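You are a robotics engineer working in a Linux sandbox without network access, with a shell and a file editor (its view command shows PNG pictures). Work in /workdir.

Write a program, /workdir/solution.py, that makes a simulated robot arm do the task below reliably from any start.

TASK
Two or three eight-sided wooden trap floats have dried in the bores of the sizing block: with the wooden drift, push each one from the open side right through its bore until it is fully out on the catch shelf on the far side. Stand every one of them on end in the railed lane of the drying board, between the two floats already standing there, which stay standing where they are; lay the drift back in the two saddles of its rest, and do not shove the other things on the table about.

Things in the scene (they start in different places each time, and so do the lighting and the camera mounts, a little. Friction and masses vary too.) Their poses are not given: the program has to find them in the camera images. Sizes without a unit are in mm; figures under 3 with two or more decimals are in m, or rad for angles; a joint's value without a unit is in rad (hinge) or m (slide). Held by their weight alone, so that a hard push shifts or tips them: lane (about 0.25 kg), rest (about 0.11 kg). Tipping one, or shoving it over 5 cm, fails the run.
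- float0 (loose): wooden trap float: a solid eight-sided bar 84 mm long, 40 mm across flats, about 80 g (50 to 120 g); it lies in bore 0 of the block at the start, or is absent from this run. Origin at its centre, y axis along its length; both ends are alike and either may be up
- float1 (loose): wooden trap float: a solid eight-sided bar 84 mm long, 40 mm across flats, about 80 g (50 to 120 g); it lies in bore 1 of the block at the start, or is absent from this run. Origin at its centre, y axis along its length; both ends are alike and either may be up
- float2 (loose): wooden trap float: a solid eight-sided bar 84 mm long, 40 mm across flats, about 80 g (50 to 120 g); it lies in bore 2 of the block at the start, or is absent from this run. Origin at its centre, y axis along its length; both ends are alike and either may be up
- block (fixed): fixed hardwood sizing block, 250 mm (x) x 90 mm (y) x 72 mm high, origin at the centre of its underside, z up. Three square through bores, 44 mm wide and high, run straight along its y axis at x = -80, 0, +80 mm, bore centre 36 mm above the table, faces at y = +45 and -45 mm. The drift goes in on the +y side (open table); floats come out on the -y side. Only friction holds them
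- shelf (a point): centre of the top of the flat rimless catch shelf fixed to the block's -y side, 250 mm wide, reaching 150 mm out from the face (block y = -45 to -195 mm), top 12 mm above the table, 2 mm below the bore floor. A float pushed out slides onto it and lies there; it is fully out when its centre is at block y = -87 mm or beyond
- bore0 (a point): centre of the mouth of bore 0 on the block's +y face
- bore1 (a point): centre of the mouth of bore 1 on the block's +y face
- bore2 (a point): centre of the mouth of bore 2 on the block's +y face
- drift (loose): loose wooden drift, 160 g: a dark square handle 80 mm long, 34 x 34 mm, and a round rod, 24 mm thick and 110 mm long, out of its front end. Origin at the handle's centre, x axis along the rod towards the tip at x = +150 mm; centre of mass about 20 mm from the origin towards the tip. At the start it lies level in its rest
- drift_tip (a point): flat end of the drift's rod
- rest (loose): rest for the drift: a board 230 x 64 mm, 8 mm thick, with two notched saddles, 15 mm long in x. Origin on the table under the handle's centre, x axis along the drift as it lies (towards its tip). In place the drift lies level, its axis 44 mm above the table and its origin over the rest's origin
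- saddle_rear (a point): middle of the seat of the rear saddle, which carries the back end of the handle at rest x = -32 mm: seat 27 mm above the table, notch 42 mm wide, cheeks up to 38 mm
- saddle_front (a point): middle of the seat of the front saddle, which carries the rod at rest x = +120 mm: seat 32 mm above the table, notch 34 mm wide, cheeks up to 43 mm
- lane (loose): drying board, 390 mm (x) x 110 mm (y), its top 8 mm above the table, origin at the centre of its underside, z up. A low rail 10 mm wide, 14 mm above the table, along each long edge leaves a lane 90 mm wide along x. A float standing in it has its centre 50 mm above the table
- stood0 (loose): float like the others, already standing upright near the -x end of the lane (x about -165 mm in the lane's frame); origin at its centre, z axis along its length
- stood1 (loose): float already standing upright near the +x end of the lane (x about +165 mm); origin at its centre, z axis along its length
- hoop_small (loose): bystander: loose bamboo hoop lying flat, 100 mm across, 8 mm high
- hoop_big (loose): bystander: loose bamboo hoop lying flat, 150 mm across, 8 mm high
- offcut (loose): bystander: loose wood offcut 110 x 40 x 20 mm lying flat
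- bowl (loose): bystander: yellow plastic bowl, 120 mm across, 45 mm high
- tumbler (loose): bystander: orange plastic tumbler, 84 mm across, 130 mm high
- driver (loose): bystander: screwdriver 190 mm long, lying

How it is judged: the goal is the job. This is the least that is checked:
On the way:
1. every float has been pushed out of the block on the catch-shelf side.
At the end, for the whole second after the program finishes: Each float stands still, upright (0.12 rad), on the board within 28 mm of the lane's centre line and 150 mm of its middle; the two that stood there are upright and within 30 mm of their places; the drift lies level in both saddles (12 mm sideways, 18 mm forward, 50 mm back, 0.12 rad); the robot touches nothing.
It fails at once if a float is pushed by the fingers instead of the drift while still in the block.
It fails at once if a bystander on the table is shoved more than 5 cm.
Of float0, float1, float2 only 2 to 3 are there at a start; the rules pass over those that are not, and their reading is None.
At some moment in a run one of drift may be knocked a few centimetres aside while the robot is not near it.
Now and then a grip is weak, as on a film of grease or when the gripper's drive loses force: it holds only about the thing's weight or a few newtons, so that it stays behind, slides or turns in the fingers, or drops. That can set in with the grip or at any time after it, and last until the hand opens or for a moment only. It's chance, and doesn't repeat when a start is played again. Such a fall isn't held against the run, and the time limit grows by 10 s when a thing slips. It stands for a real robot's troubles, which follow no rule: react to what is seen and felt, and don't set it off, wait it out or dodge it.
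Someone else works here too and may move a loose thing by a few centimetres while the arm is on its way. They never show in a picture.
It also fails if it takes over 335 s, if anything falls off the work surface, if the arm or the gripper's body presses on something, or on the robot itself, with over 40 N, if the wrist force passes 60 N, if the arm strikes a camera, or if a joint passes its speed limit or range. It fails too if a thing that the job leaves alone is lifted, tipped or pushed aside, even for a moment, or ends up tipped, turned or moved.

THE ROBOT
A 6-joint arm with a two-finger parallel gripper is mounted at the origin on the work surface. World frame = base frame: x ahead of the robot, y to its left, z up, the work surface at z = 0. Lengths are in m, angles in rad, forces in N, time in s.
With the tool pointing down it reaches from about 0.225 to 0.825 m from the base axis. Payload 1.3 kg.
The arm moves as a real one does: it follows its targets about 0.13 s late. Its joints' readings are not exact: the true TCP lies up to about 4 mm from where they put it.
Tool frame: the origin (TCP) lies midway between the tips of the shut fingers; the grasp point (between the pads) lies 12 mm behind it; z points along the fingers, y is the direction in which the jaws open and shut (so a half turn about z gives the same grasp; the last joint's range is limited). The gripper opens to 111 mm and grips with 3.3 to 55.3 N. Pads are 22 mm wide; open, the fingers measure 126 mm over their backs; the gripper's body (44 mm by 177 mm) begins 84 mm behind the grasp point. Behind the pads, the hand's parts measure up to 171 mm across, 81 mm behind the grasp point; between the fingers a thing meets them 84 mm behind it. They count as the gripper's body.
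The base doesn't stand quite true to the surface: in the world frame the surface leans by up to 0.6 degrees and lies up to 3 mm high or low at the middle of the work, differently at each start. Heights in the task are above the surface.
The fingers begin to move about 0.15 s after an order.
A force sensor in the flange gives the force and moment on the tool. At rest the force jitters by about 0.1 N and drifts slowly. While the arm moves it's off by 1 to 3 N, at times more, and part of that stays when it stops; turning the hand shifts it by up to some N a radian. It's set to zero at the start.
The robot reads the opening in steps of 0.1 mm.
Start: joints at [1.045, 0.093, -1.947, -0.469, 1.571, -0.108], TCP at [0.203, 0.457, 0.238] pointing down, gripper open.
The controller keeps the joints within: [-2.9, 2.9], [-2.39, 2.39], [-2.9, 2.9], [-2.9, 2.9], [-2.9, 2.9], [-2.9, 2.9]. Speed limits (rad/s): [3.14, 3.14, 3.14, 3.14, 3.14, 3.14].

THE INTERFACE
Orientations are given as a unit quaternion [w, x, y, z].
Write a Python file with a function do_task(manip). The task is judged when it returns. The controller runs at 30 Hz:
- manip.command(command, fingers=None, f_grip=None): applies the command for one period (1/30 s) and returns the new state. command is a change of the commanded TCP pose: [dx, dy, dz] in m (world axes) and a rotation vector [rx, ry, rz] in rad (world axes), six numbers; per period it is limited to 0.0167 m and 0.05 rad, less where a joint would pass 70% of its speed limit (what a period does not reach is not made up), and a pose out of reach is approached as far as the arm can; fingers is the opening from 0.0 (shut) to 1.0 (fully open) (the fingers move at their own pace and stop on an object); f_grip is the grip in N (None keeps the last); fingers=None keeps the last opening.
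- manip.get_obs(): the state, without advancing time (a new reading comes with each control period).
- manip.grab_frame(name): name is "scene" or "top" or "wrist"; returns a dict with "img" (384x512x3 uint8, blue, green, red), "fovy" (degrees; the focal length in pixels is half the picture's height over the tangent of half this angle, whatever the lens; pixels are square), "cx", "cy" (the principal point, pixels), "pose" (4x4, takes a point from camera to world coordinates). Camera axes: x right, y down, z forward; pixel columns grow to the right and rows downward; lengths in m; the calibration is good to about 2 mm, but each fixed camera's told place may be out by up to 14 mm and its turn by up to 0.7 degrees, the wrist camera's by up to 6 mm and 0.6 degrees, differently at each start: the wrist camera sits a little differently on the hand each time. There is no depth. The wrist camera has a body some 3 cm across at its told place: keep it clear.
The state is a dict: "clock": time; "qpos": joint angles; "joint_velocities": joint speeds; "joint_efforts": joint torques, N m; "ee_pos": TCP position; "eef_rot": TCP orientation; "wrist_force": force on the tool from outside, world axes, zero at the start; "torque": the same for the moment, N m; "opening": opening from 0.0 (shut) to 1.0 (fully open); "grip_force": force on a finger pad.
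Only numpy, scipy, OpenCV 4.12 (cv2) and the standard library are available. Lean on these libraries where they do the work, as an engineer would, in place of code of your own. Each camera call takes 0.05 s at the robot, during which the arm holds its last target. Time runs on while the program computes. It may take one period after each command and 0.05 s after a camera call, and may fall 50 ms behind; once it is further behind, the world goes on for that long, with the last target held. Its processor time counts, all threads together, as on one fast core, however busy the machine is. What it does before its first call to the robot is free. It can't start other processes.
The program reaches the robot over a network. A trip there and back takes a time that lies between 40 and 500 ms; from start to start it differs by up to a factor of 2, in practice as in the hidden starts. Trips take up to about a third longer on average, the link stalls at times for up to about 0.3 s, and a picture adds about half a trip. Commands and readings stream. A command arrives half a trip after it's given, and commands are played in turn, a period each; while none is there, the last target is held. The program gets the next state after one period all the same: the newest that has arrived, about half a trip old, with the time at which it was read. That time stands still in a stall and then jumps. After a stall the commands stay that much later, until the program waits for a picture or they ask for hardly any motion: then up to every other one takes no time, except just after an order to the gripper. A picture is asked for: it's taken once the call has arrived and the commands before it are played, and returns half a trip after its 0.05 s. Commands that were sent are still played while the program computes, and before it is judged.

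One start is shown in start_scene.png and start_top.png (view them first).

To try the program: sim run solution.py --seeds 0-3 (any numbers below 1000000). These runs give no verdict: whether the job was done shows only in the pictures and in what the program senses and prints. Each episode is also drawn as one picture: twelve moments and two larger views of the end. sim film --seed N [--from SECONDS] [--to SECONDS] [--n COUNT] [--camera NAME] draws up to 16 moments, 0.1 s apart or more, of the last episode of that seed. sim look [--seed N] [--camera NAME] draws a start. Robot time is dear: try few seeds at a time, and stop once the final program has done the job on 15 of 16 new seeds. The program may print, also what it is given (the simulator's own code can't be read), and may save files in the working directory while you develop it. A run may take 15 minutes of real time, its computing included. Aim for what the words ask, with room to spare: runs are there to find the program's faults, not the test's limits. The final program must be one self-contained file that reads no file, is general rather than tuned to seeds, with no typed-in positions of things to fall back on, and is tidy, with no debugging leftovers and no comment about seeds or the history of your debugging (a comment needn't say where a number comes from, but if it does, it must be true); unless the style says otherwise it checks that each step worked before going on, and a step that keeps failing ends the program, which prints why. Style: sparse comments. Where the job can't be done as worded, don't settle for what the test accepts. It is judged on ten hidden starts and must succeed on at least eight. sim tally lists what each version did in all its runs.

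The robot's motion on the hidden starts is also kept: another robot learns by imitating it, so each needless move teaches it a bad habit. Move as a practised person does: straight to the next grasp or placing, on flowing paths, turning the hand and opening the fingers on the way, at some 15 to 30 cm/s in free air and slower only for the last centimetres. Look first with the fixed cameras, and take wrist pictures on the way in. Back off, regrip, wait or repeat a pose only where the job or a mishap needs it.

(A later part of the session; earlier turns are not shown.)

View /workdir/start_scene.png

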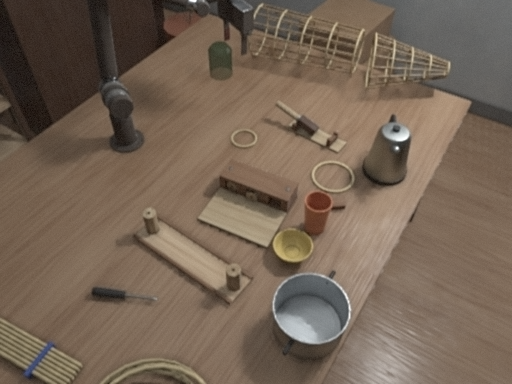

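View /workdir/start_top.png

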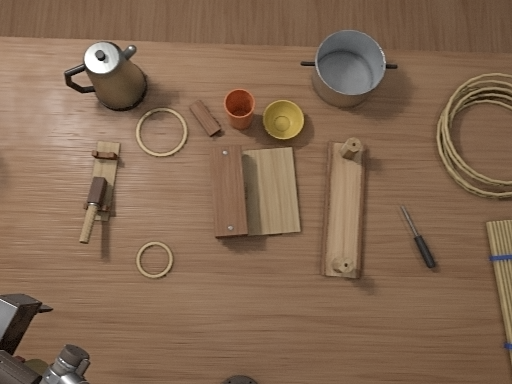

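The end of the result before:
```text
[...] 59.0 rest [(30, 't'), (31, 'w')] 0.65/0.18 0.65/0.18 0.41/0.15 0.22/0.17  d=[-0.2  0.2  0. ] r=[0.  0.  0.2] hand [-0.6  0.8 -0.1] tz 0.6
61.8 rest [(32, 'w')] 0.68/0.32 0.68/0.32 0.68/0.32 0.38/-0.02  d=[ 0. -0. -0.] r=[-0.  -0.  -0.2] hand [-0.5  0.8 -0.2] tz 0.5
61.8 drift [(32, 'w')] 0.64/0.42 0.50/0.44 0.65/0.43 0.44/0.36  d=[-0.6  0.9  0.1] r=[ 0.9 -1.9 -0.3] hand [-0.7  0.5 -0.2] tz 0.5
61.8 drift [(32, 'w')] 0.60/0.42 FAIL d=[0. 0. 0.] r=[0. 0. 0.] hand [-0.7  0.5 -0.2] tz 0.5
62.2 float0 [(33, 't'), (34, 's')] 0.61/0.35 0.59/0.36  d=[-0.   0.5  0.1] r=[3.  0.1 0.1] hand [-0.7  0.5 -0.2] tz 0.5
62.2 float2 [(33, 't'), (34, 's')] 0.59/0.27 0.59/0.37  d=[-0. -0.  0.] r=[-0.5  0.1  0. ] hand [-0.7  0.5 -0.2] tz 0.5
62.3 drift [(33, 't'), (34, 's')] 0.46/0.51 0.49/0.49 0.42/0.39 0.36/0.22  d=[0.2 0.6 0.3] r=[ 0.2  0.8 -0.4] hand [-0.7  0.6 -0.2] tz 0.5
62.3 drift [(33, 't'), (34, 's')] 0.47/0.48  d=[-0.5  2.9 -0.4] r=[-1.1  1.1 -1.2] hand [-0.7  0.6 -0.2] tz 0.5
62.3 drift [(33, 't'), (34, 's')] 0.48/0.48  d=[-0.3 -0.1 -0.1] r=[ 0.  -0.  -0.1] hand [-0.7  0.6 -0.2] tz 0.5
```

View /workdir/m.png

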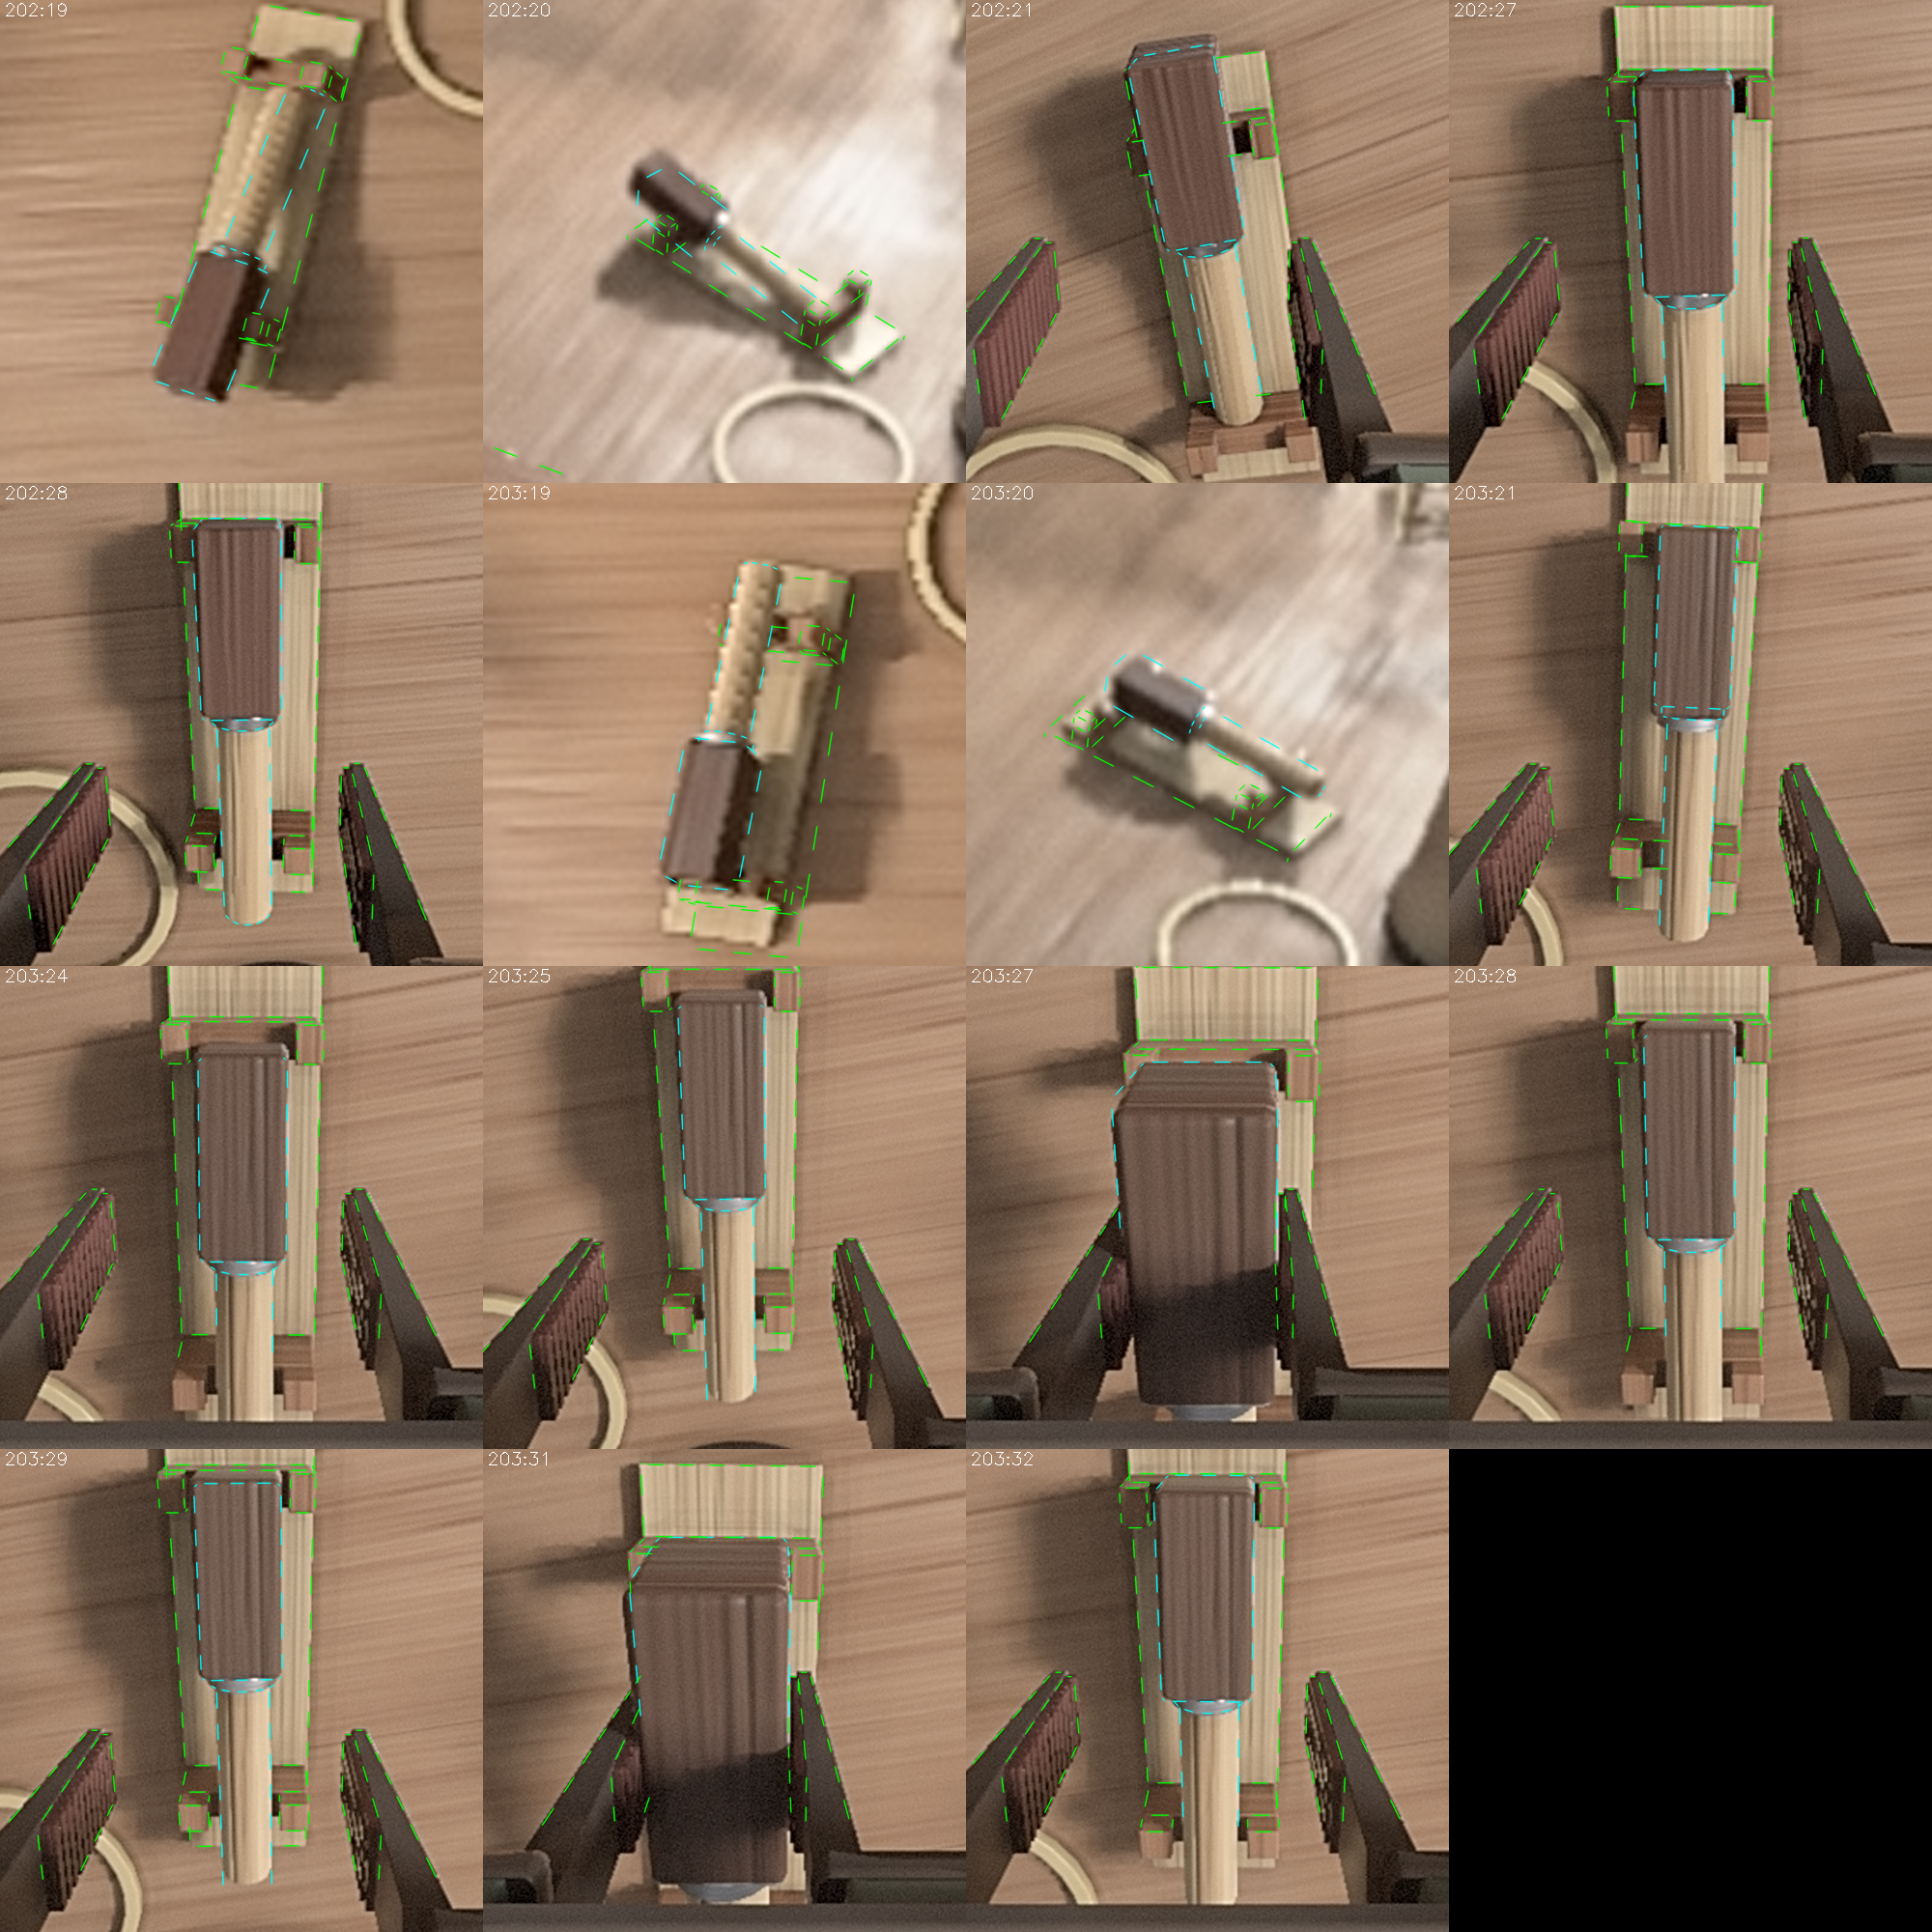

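```bash
cd /workdir && wc -l src/*.py && cat src/a_geom.py src/b_vision.py
```

```bash
cd /workdir && cat src/c_search.py src/d_arm.py
```

```bash
cd /workdir && head -c 29000 src/e_task.py
```

```bash
cd /workdir && tail -c +29001 src/e_task.py; cat go.py tail.py show.py ed.py trace.py
```

```text
  225 src/a_geom.py
  309 src/b_vision.py
   86 src/c_search.py
   91 src/d_arm.py
  559 src/e_task.py
 1270 total
"""Drift the floats out of the sizing block, stand them in the lane, and lay the drift in its rest."""
from itertools import combinations, product

import cv2
import numpy as np
from scipy.ndimage import gaussian_filter1d, maximum_filter1d
from scipy.spatial import ConvexHull
from scipy.spatial.transform import Rotation

cv2.setNumThreads(1)
MM, DEG = 1e-3, np.pi / 180
X, Y, Z = np.eye(3)


class Failure(Exception):
    pass


# ---------------------------------------------------------------- geometry

def turn(rotvec):
    return cv2.Rodrigues(np.asarray(rotvec, float))[0]


def rotvec(R):
    return Rotation.from_matrix(R).as_rotvec()


def pose(p=(0, 0, 0), R=None):
    T = np.eye(4)
    T[:3, 3] = p
    if R is not None:
        T[:3, :3] = R
    return T


def at(x=0., y=0., z=0., yaw=0., pitch=0., roll=0.):
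    return pose((x, y, z), turn(yaw * Z) @ turn(pitch * Y) @ turn(roll * X))


def inv(T):
    return pose(-T[:3, :3].T @ T[:3, 3], T[:3, :3].T)


def apply(T, points):
    return np.asarray(points) @ T[:3, :3].T + T[:3, 3]


def unit(v):
    return v / np.linalg.norm(v, axis=-1, keepdims=True)


def gap(A, B):
    """Distance and angle between two poses."""
    return np.linalg.norm(A[:3, 3] - B[:3, 3]), np.linalg.norm(rotvec(A[:3, :3].T @ B[:3, :3]))


def heading(v):
    return np.arctan2(v[1], v[0])


def wrap(angle):
    return (angle + np.pi) % (2 * np.pi) - np.pi


def shifted(T, offset):
    return pose(T[:3, 3] + offset, T[:3, :3])


# ---------------------------------------------------------------- the robot's build

START_JOINTS = [1.045, 0.093, -1.947, -0.469, 1.571, -0.108]
LINKS = [(0, 0, 0), (0, 0, .2061), (0, 0, .4106), (0, .0537, .3373), (0, 0, .1582), (0, 0, 0)]
AXES = [Z, Y, -Y, Y, Z, X]
FLANGE_TO_TCP = pose((.2238, 0, 0), [[0, 0, 1], [0, -1, 0], [1, 0, 0]])
JOINT_RANGE = np.array([2.9, 2.39, 2.9, 2.9, 2.9, 2.9])
CAMERA_MOUNT = pose((.0788, .01553, -.165), turn(89.98 * DEG * Z) @ turn(-15.985 * DEG * X) @ turn(-.05 * DEG * Y))
STROKE = .111


def link_frames(q):
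    frames, T = [], np.eye(4)
    for offset, axis, angle in zip(LINKS, AXES, np.subtract(q, [0, 0, 0, 0, np.pi / 2, 0])):
        T = T @ pose(offset, turn(axis * angle))
        frames.append(T)
    return frames + [T @ FLANGE_TO_TCP]


def solve_joints(T, q):
    """Joint angles near q that put the TCP at T, or None if it is out of reach."""
    q = np.array(q, float)
    for _ in range(25):
        *frames, tcp = link_frames(q)
        error = np.r_[T[:3, 3] - tcp[:3, 3], rotvec(T[:3, :3] @ tcp[:3, :3].T)]
        if np.abs(error).max() < 1e-3:
            q[5] = wrap(q[5])
            return q if (np.abs(q) < JOINT_RANGE - .03).all() and q[2] < -.25 else None
        axes = np.array([F[:3, :3] @ a for F, a in zip(frames, AXES)])
        J = np.c_[np.cross(axes, tcp[:3, 3] - [F[:3, 3] for F in frames]), axes].T
        step = np.linalg.solve(J.T @ J + 1e-5 * np.eye(6), J.T @ error)
        q += step * min(1, .5 / np.abs(step).max())
    return None


# ---------------------------------------------------------------- shapes (mm)

def box(x, y, z):
    return np.array(list(product(x, y, z)), float)


def ring(radius, sides, axis, level):
    angle = (np.arange(sides) + .5) * 2 * np.pi / sides
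    return np.insert(radius * np.c_[np.cos(angle), np.sin(angle)], axis, level, axis=1)


def bar(radius, sides, axis, ends):
    return np.vstack([ring(radius, sides, axis, level) for level in ends])


class Shape:
    """Convex solids that hide what lies behind them, and the edges that show in a picture."""

    def __init__(self):
        self.planes = []
        self.edges = np.zeros((0, 4, 3))    # both ends, and the normals of the faces that meet there
        self.outline_only = np.zeros(0, bool)
        self.tones = np.zeros((0, 4))       # points that look paler (+) or darker (-) than the table
        self.keel = self.balance = None     # points of the underside it lies on, and x of its centre of mass

    def solid(self, corners, underside=True, outline_only=False):
        corners = corners * MM
        planes = ConvexHull(corners).equations
        on = np.abs(corners @ planes[:, :3].T + planes[:, 3]) < 1e-7
        on, first = np.unique(on, axis=1, return_index=True)
        self.planes.append(planes[first])
        for i, j in combinations(range(len(corners)), 2):
            normals = planes[first][on[i] & on[j], :3]
            if len(normals) == 2 and (underside or normals[:, 2].min() > -.99):
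                self._edge(corners[i], corners[j], *normals, outline_only)
        return self

    def mark(self, polygon, normal):
        for a, b in zip(polygon * MM, np.roll(polygon, 1, axis=0) * MM):
            self._edge(a, b, normal, normal, False)
        return self

    def tone(self, points, weight):
        self.tones = np.r_[self.tones, np.c_[points * MM, np.full(len(points), weight / len(points))]]
        return self

    def distance(self, points):
        return min((points @ planes[:, :3].T + planes[:, 3]).max(1).min() for planes in self.planes)

    def _edge(self, a, b, left, right, outline_only):
        self.edges = np.r_[self.edges, [[a, b, left, right]]]
        self.outline_only = np.r_[self.outline_only, outline_only]


BORES = (-.08, 0., .08)
BORE_HEIGHT, BLOCK_FACE, SHELF_TOP, BOARD_TOP = .036, .045, .012, .008
FLOAT_HALF, FLOAT_RADIUS = .042, .020
DRIFT_TIP, DRIFT_HEIGHT, HANDLE_WIDTH = .150, .044, .034


def block_shape():
    shape = Shape().solid(box((-125, 125), (-45, 45), (0, 72)))
    shape.solid(box((-125, 125), (-195, -45), (0, 12)), underside=False)
    for x, side in product(BORES, (-1, 1)):
        shape.mark(ring(22 * 2 ** .5, 4, 1, 45 * side) + [x / MM, 0, 36], side * Y)
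    return shape.tone(box((-90, 0, 90), (-100, -170), [12]), .5).tone(box((-80, 0, 80), (-25, 25), [72]), -.5)


def lane_shape():
    shape = Shape().solid(box((-195, 195), (-45, 45), (0, 8)), underside=False)
    for side in (-1, 1):
        shape.solid(box((-195, 195), (45 * side, 55 * side), (0, 14)), underside=False)
    return shape.tone(box((-175, -100, 0, 100, 175), (-30, 30), [8]), .5)


def rest_shape():
    shape = Shape().solid(box((-65, 165), (-32, 32), (0, 8)), underside=False)
    for x, seat, notch in ((-32, 27, 21), (120, 32, 17)):
        span = (x - 7.5, x + 7.5)
        shape.solid(box(span, (-31, 31), (8, seat)))
        for side in (-1, 1):
            shape.solid(box(span, (notch * side, 31 * side), (seat, seat + 11)), underside=False)
        shape.tone(box([x], (-26, 26), [seat + 11]), -.2)
    return shape.tone(box((-56, 0, 45, 90, 140, 157), (-24, 24), [8]), .6)


def drift_shape():
    handle = np.vstack([box(*[(-h, h) for h in np.add((38.5, 15.5, 15.5), 1.5 * axis)]) for axis in (X, Y, Z)])
    shape = Shape()
    for part in (handle, bar(15, 12, 0, (40, 45.5)), bar(12.1, 12, 0, (45.5, 150))):
        shape.solid(part, outline_only=True)
    keel = np.r_[box(np.arange(-40, 41), (-11, 11), [-17]), box(np.arange(41, 151), [0], [-12])]
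    shape.keel, shape.balance = keel * MM, .02
    return shape.tone(box((-30, -10, 10, 30), (-7, 7), [17]), -.5).tone(box((58, 80, 100, 120, 140), [0], [12]), .5)


def float_shape():
    shape = Shape().solid(bar(20 / np.cos(np.pi / 8), 8, 0, (-42, 42)))
    for side in (-1, 1):
        shape.mark(ring(4.7, 6, 0, 42 * side), side * X)
        shape.tone(ring(13, 4, 0, 42 * side), .25).tone(ring(1, 2, 0, 42 * side), -.25)
    shape.keel, shape.balance = box(np.arange(-42, 43, 2), (-6, 6), [-20]) * MM, 0
    return shape.tone(box((-30, 0, 30), (-5, 5), [20]), .4)


def finger_shape(side):
    """One finger and its pad, with the gripping face at y = 0."""
    flip = [1, side, 1]
    blade = np.r_[box((-11.4, 11.4), (3.2, 6.3), [-1.3]), box((-11.8, 11.8), (3.2, 10.6), [-85])]
    pad = np.r_[box((-10, 10), (.5, 3.2), [-1]), box((-10.4, 10.4), (.5, 3.2), [-51.2])]
    return Shape().solid(blade * flip, underside=False, outline_only=True).solid(pad * flip, outline_only=True)


BLOCK, LANE, REST, DRIFT, FLOAT = block_shape(), lane_shape(), rest_shape(), drift_shape(), float_shape()
FINGERS = {side: finger_shape(side) for side in (-1, 1)}
PALM = Shape().solid(box((-24, 24), (-90, 90), (-175, -91)))
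ARM_PARTS = [(0, Shape().solid(box((-70, 70), (-110, 110), (0, 280)))),
             (1, Shape().solid(box((-60, 60), (-130, 130), (0, 470)))),
             (2, Shape().solid(box((-50, 50), (-70, 100), (0, 380)))),
             (3, Shape().solid(box((-45, 45), (-45, 45), (0, 200)))),
             (5, Shape().solid(box((-55, 60), (-40, 40), (-40, 40))))]


# ---------------------------------------------------------------- vision

COLOUR_MIX = np.array([[1 / 3, 1 / 3, 1 / 3], [-1, 0, 1], [-2, 4, -2]], np.float32)
FAINT_EDGE = .07
EDGE_NOISE = 1.0
TONE_WEIGHT = .4


def spread(xyz, turns):
    """Standard deviations of a pose, from mm and degrees."""
    return np.r_[np.broadcast_to(xyz, 3) * MM, np.broadcast_to(turns, 3) * DEG]


def saturate(contrast, floor=FAINT_EDGE):
    return contrast ** 2 / (contrast ** 2 + floor ** 2)


class Picture:
    def __init__(self, camera, frame, obs):
        self.camera, self.told = camera, np.array(frame["pose"])
        self.colour = cv2.transform(cv2.GaussianBlur(np.log(frame["img"].astype(np.float32) + 30), (3, 3), .6), COLOUR_MIX)
        wood = np.clip(frame["img"] @ np.float32([-.6, 1, 0]) + 10, 1, 255)
        table = cv2.medianBlur(wood[::4, ::4].astype(np.uint8), 45).astype(np.float32)
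        self.pale = np.tanh(4 * np.log(cv2.blur(wood, (3, 3)) / cv2.resize(table, wood.shape[::-1])))
        self.size = np.array(frame["img"].shape[1::-1])
        self.focal = self.size[1] / 2 / np.tan(frame["fovy"] * DEG / 2)
        self.centre = np.array([frame["cx"], frame["cy"]])
        self.links = link_frames(obs["qpos"])
        self.tcp = self.told @ inv(CAMERA_MOUNT) if camera == "wrist" else self.links[-1]
        self.jaw = obs["opening"] * STROKE / 2

    def project(self, points):
        """Pixels of points given in camera coordinates."""
        return self.centre + self.focal * points[..., :2] / np.maximum(points[..., 2:], .01)

    def inside(self, pixels, margin=3):
        return ((pixels > margin) & (pixels < self.size - 1 - margin)).all(-1)


def sample(image, pixels):
    flat = pixels.reshape(len(pixels), -1, 2).astype(np.float32)
    values = cv2.remap(image, flat, None, cv2.INTER_LINEAR, borderMode=cv2.BORDER_REPLICATE)
    return values.reshape(pixels.shape[:-1] + image.shape[2:])


def hidden(eye, points, bodies):
    """Which points lie behind one of the bodies, each given as (shape, pose, margin)."""
    normals, offsets, starts = [], [], [0]
    for shape, T, margin in bodies:
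        planes = np.vstack(shape.planes)
        normals.append(planes[:, :3] @ T[:3, :3].T)
        offsets.append(normals[-1] @ (eye - T[:3, 3]) + planes[:, 3] - margin)
        starts += list(starts[-1] + np.cumsum([len(p) for p in shape.planes]))
    slope = (np.vstack(normals) @ (points - eye).T + 1e-12).astype(np.float32)
    t = -np.concatenate(offsets).astype(np.float32)[:, None] / slope
    enter = np.maximum.reduceat(np.where(slope < 0, t, 0), starts[:-1])
    leave = np.minimum.reduceat(np.where(slope > 0, t, 1), starts[:-1])
    return (np.maximum(enter, 0) < np.minimum(leave, 1)).any(0)


def cut(edges, counts):
    """Cut each edge into pieces: their middles and half spans."""
    which = np.repeat(np.arange(len(edges)), counts)
    rank = np.arange(len(which)) - np.repeat(np.cumsum(counts) - counts, counts)
    span = (edges[which, 1] - edges[which, 0]) / counts[which, None]
    return edges[which, 0] + span * (rank[:, None] + .5), span / 2


def facing_edges(shape, eye, creases=False):
    left, right = shape.edges[:, 2], shape.edges[:, 3]
    facing = np.einsum("eij,ej->ei", shape.edges[:, 2:], unit(eye - shape.edges[:, :2].mean(1)))
    shallow = np.abs((left * right).sum(1) - .75) < .2
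    outline_only = shape.outline_only | (shallow & (not creases))
    return shape.edges[np.where(outline_only, (facing > 0).sum(1) == 1, facing.max(1) > .05)]


class World:
    """Poses of the things, the table and the cameras with their joint covariance, fitted to edges in pictures."""

    NAMES = ["top", "scene", "hand", "wrist", "table", "block", "lane", "rest", "drift",
             "stood0", "stood1", "float0", "float1", "float2"]
    HAND_ERROR = spread(2, .27)

    def __init__(self, pictures):
        self.slot = {name: slice(6 * i, 6 * i + 6) for i, name in enumerate(self.NAMES)}
        self.cov = np.zeros((6 * len(self.NAMES),) * 2)
        self.local, self.parent, self.shape = {}, {}, {}
        self.rng = np.random.default_rng(0)
        self.tcp = pictures[0].tcp
        for picture in pictures:
            self.put(picture.camera, None, picture.told, spread(8, .4))
        self.put("hand", None, np.eye(4), self.HAND_ERROR)
        self.put("wrist", "hand", CAMERA_MOUNT, spread(3, .3))
        self.put("table", None, np.eye(4), spread((0, 0, 2), (.3, .3, 0)))
        lever = np.eye(len(self.cov))
        lever[self.slot["table"].start + 2, self.slot["table"].start + 4] = .5    # it leans about the middle of the work
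        self.cov = lever @ self.cov @ lever.T

    def put(self, name, parent, T, sigma, shape=None):
        s = self.slot[name]
        self.local[name], self.parent[name] = T, parent
        self.cov[s, :] = self.cov[:, s] = 0
        self.cov[s, s] = np.diag(sigma ** 2)
        if shape:
            self.shape[name] = shape

    def forget(self, name):
        self.shape.pop(name, None)

    def loosen(self, name, sigma):
        self.cov[self.slot[name], self.slot[name]] += np.diag(sigma ** 2)

    def save(self):
        return dict(self.local), dict(self.parent), dict(self.shape), self.cov.copy()

    def restore(self, saved):
        self.local, self.parent, self.shape, self.cov = (part.copy() for part in saved)

    def pose(self, name, tcp=None):
        if name == "hand":
            return (self.tcp if tcp is None else tcp) @ self.local[name]
        parent = self.parent[name]
        return self.pose(parent, tcp) @ self.local[name] if parent else self.local[name]

    def relative(self, name, frame):
        return inv(self.pose(frame)) @ self.pose(name)

    def hand_moved(self, tcp):
        """The error of the joint readings changes gradually with the arm's pose."""
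        distance, angle = gap(self.tcp, tcp)
        keep = .96 * np.exp(-distance / 1.5 - angle / 8)
        s, F = self.slot["hand"], np.eye(len(self.cov))
        F[s, s] = keep * np.kron(np.eye(2), tcp[:3, :3].T @ self.tcp[:3, :3])
        error = F[s, s] @ np.r_[self.local["hand"][:3, 3], rotvec(self.local["hand"][:3, :3])]
        self.local["hand"] = pose(error[:3], turn(error[3:]))
        self.cov = F @ self.cov @ F.T
        self.loosen("hand", self.HAND_ERROR * np.sqrt(1 - keep ** 2))
        self.tcp = tcp

    def fingers(self, picture):
        hand = self.pose("hand", picture.tcp)
        return [(shape, hand @ at(y=side * picture.jaw)) for side, shape in FINGERS.items()]

    def robot_parts(self, picture, finger_margin=2.5 * MM):
        parts = [(shape, T, finger_margin) for shape, T in self.fingers(picture)]
        parts.append((PALM, self.pose("hand", picture.tcp), 0))
        if picture.camera != "wrist":
            parts += [(shape, picture.links[i], 0) for i, shape in ARM_PARTS]
        return parts

    def visible(self, points, picture, finger_margin=2.5 * MM):
        camera = self.pose(picture.camera, picture.tcp)
        ahead = apply(inv(camera), points)
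        bodies = [(shape, self.pose(name, picture.tcp), -.4 * MM) for name, shape in self.shape.items()]
        keep = picture.inside(picture.project(ahead)) & (ahead[:, 2] > .04)
        keep[keep] = ~hidden(camera[:3, 3], points[keep], bodies + self.robot_parts(picture, finger_margin))
        return keep

    def read(self, points, picture, image):
        return sample(image, picture.project(apply(inv(self.pose(picture.camera, picture.tcp)), points)))

    def tone(self, name, pictures):
        """How well a thing is pale and dark where it should be (-1 to 1)."""
        tones, total = self.shape[name].tones, 0
        for picture in pictures:
            points = apply(self.pose(name, picture.tcp), tones[:, :3])
            total += (self.read(points, picture, picture.pale) * self.visible(points, picture)) @ tones[:, 3]
        return total / len(pictures)

    def edge_pieces(self, name, picture):
        """Visible pieces of a thing's edges: pixels, half spans, normals, and each one's derivative by the state."""
        camera = self.pose(picture.camera, picture.tcp)
        view = inv(camera)
        parts = self.fingers(picture) if name == "hand" else [(self.shape[name], self.pose(name, picture.tcp))]
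        close = picture.camera == "wrist"
        edges = np.vstack([apply(view @ T, facing_edges(shape, apply(inv(T), camera[:3, 3]), close)[:, :2])
                           for shape, T in parts])
        length = np.linalg.norm(np.diff(picture.project(edges), axis=1)[:, 0], axis=1)
        points, spans = cut(edges, np.where(length > 1.5, np.ceil(length / (20 if close else 10)), 0).clip(0, 24).astype(int))
        keep = self.visible(apply(camera, points), picture, (-.4 if name == "hand" else 2.5) * MM)
        points, spans = points[keep], spans[keep]
        pixels = picture.project(points)
        spans = (picture.project(points + spans) - picture.project(points - spans)) / 2
        normals = unit(spans[:, ::-1] * [1, -1])
        gradient = np.c_[normals, -(normals * points[:, :2]).sum(1) / points[:, 2]] * picture.focal / points[:, 2:]
        gradient, points = gradient @ view[:3, :3], apply(camera, points)
        J = np.zeros((len(points), len(self.cov)))
        for node, sign in ((name, 1), (picture.camera, -1)):
            while node:
                T = self.pose(node, picture.tcp)
                g, p = gradient @ T[:3, :3], (points - T[:3, 3]) @ T[:3, :3]
                J[:, self.slot[node]] += sign * np.c_[g, np.cross(p, g)]
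                node = self.parent[node]
        return pixels, spans, normals, J

    @staticmethod
    def edge_profiles(picture, pixels, spans, normals, reach):
        """Colour contrast across each piece, for each shift along its normal."""
        if not len(pixels):
            return np.zeros((0, 2 * reach + 1))
        across = np.arange(-reach - 1, reach + 2)[:, None, None] * normals[:, None, None]
        along = np.linspace(-.8, .8, 6)[:, None] * spans[:, None, None]
        colour = sample(picture.colour, pixels[:, None, None] + across + along).mean(2)
        return np.linalg.norm(colour[:, 2:] - colour[:, :-2], axis=-1)

    def best_shift(self, score, A, width):
        """Random search, within the prior, for the change of state that puts most pieces on edges."""
        _, size, modes = np.linalg.svd(A, full_matrices=False)
        modes = modes[:max(1, min(8, (size > .5 * len(A) ** .5).sum()))]
        B, reach, rows = (A @ modes.T).astype(np.float32), score.shape[1] // 2, np.arange(len(A))
        best, scale = np.zeros((1, len(modes))), np.full(len(modes), 1.6)
        for blur, count in ((width / 2.5, 2500), (width / 5, 1200), (width / 10, 600), (0, 400)):
            soft = maximum_filter1d(score, 2 * int(blur / 2) + 1, axis=1)
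            soft = gaussian_filter1d(soft, max(blur / 2, .6), axis=1)
            trial = np.r_[best, best[self.rng.integers(len(best), size=count)]
                          + scale * self.rng.standard_normal((count, len(modes)))]
            index = (trial.astype(np.float32) @ B.T + reach + .5).astype(np.int32).clip(0, 2 * reach)
            merit = soft[rows, index].mean(1) - .003 * (trial ** 2).sum(1)
            best = trial[np.argsort(-merit)[:12]]
            scale = np.minimum(scale * .6, max(blur, 1) * .7 / B.std(0).clip(np.abs(B).mean(0)))
        return best[0] @ modes

    def fit(self, name, pictures, least=0., guessed=False):
        """Update the state from one thing's edges. Returns how well they match (0 to 1); below `least` nothing changes."""
        start = dict(self.local)
        values, vectors = np.linalg.eigh(self.cov)
        root = vectors * np.sqrt(values.clip(0))
        y = np.zeros(len(root))
        for stage in range(3):
            if stage == 2 and guessed:    # a guessed place guides the search, but says nothing about the cameras
                free = np.zeros((len(root), 3))
                free[self.slot[name]] = np.kron(np.eye(2), self.local[name][:3, :3].T)[:, [0, 1, 5]] * [.1, .1, .3]
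                root, y = np.c_[root, free], np.r_[y, 0, 0, 0]
            pieces = [self.edge_pieces(name, picture) for picture in pictures]
            A = np.vstack([p[3] for p in pieces]) @ root
            if len(A) < 6:
                self.local = start
                return 0.
            doubt = np.percentile(np.linalg.norm(A, axis=1), 80)
            reach = int(np.clip((4.5 * doubt, doubt, 0)[stage], 5, 70))
            contrast = np.vstack([self.edge_profiles(pic, *p[:3], reach) for pic, p in zip(pictures, pieces)])
            score = saturate(contrast, np.maximum(FAINT_EDGE, 1.2 * np.median(contrast, axis=1, keepdims=True)))
            worth = np.concatenate([np.linalg.norm(p[1], axis=1) / 3 for p in pieces]).clip(0, 1)
            base = A @ y
            if stage < 2 and doubt > (1.2, 5)[stage]:
                scale = (1, .3)[stage]
                y = y + scale * self.best_shift(score * worth[:, None] / worth.mean(), A * scale, doubt * scale)
            left, mid, right = contrast[:, :-2], contrast[:, 1:-1], contrast[:, 2:]
            strength = np.where((mid > left) & (mid >= right), score[:, 1:-1], 0)
            offset = np.arange(1 - reach, reach) + ((right - left) / (4 * mid - 2 * left - 2 * right + 1e-9)).clip(-.5, .5)
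            for width in ((2, 1.4), (1.4, 1), (1, .8, .8))[stage]:
                vote = strength * np.exp(-.5 * ((offset - (A @ y - base)[:, None]) / width) ** 2)
                match = vote.max(1)
                target = (vote ** 2 * offset).sum(1) / ((vote ** 2).sum(1) + 1e-12) + base
                weight = worth * match / (match + .25) / EDGE_NOISE ** 2
                information = np.eye(len(y)) + A.T @ (A * weight[:, None])
                y = np.linalg.solve(information, A.T @ (weight * target))
            change = root @ y
            for node, T in start.items():
                self.local[node] = T @ pose(change[self.slot[node]][:3], turn(change[self.slot[node]][3:]))
        quality = match @ worth / (worth.sum() + 2)
        if quality < least:
            self.local = start
        else:
            self.cov = root @ np.linalg.solve(information, root.T)
        return quality

    def choose(self, name, shape, guesses, sigma, pictures, least, parent="table", keep=False):
        """Fit a thing from each guess, and with `keep` from its present pose, and adopt the best. Returns its merit, or 0."""
        before = best = self.save()
        top, tried = least, []
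        for guess in [None] * keep + list(guesses):
            self.restore(before)
            if guess is not None:
                if any(d < .006 and a < 5 * DEG for d, a in (gap(guess, T) for T in tried)):
                    continue
                self.put(name, parent, guess, sigma, shape)
            merit = self.fit(name, pictures, guessed=guess is not None and parent != "hand")
            merit += TONE_WEIGHT * self.tone(name, pictures)
            if guess is None:
                merit += .04
            else:
                tried.append(self.local[name])
            if merit > top:
                top, best = merit, self.save()
        self.restore(best)
        return 0 if best is before else top

    def settled(self, shape, T):
        """The pose in which a long thing near T (table frame) would lie still on what is under it."""
        yaw, pitch = heading(T[:3, 0]), -np.arcsin(T[2, 0])
        T = at(*T[:3, 3], yaw=yaw, pitch=pitch)
        tilts = np.linspace(-.35, .35, 281)
        for _ in range(3):
            keel = apply(T, shape.keel)
            ground = np.zeros(len(keel))
            for name in ("block", "lane", "rest"):
                points = apply(inv(self.local[name]), keel)
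                for planes in self.shape[name].planes:
                    top, sides = -planes[planes[:, 2].argmax(), 3], planes[np.abs(planes[:, 2]) < .5]
                    under = ((points @ sides[:, :3].T + sides[:, 3]) < 0).all(1) & (top < keel[:, 2] + .018)
                    ground[under] = np.maximum(ground[under], top)
            rise = (ground - keel[:, 2] + np.outer(tilts, shape.keel[:, 0] - shape.balance)).max(1)
            best = rise.argmin()
            pitch += tilts[best]
            T = at(*T[:3, 3] + Z * (rise[best] + tilts[best] * shape.balance), yaw=yaw, pitch=pitch)
        return T
```

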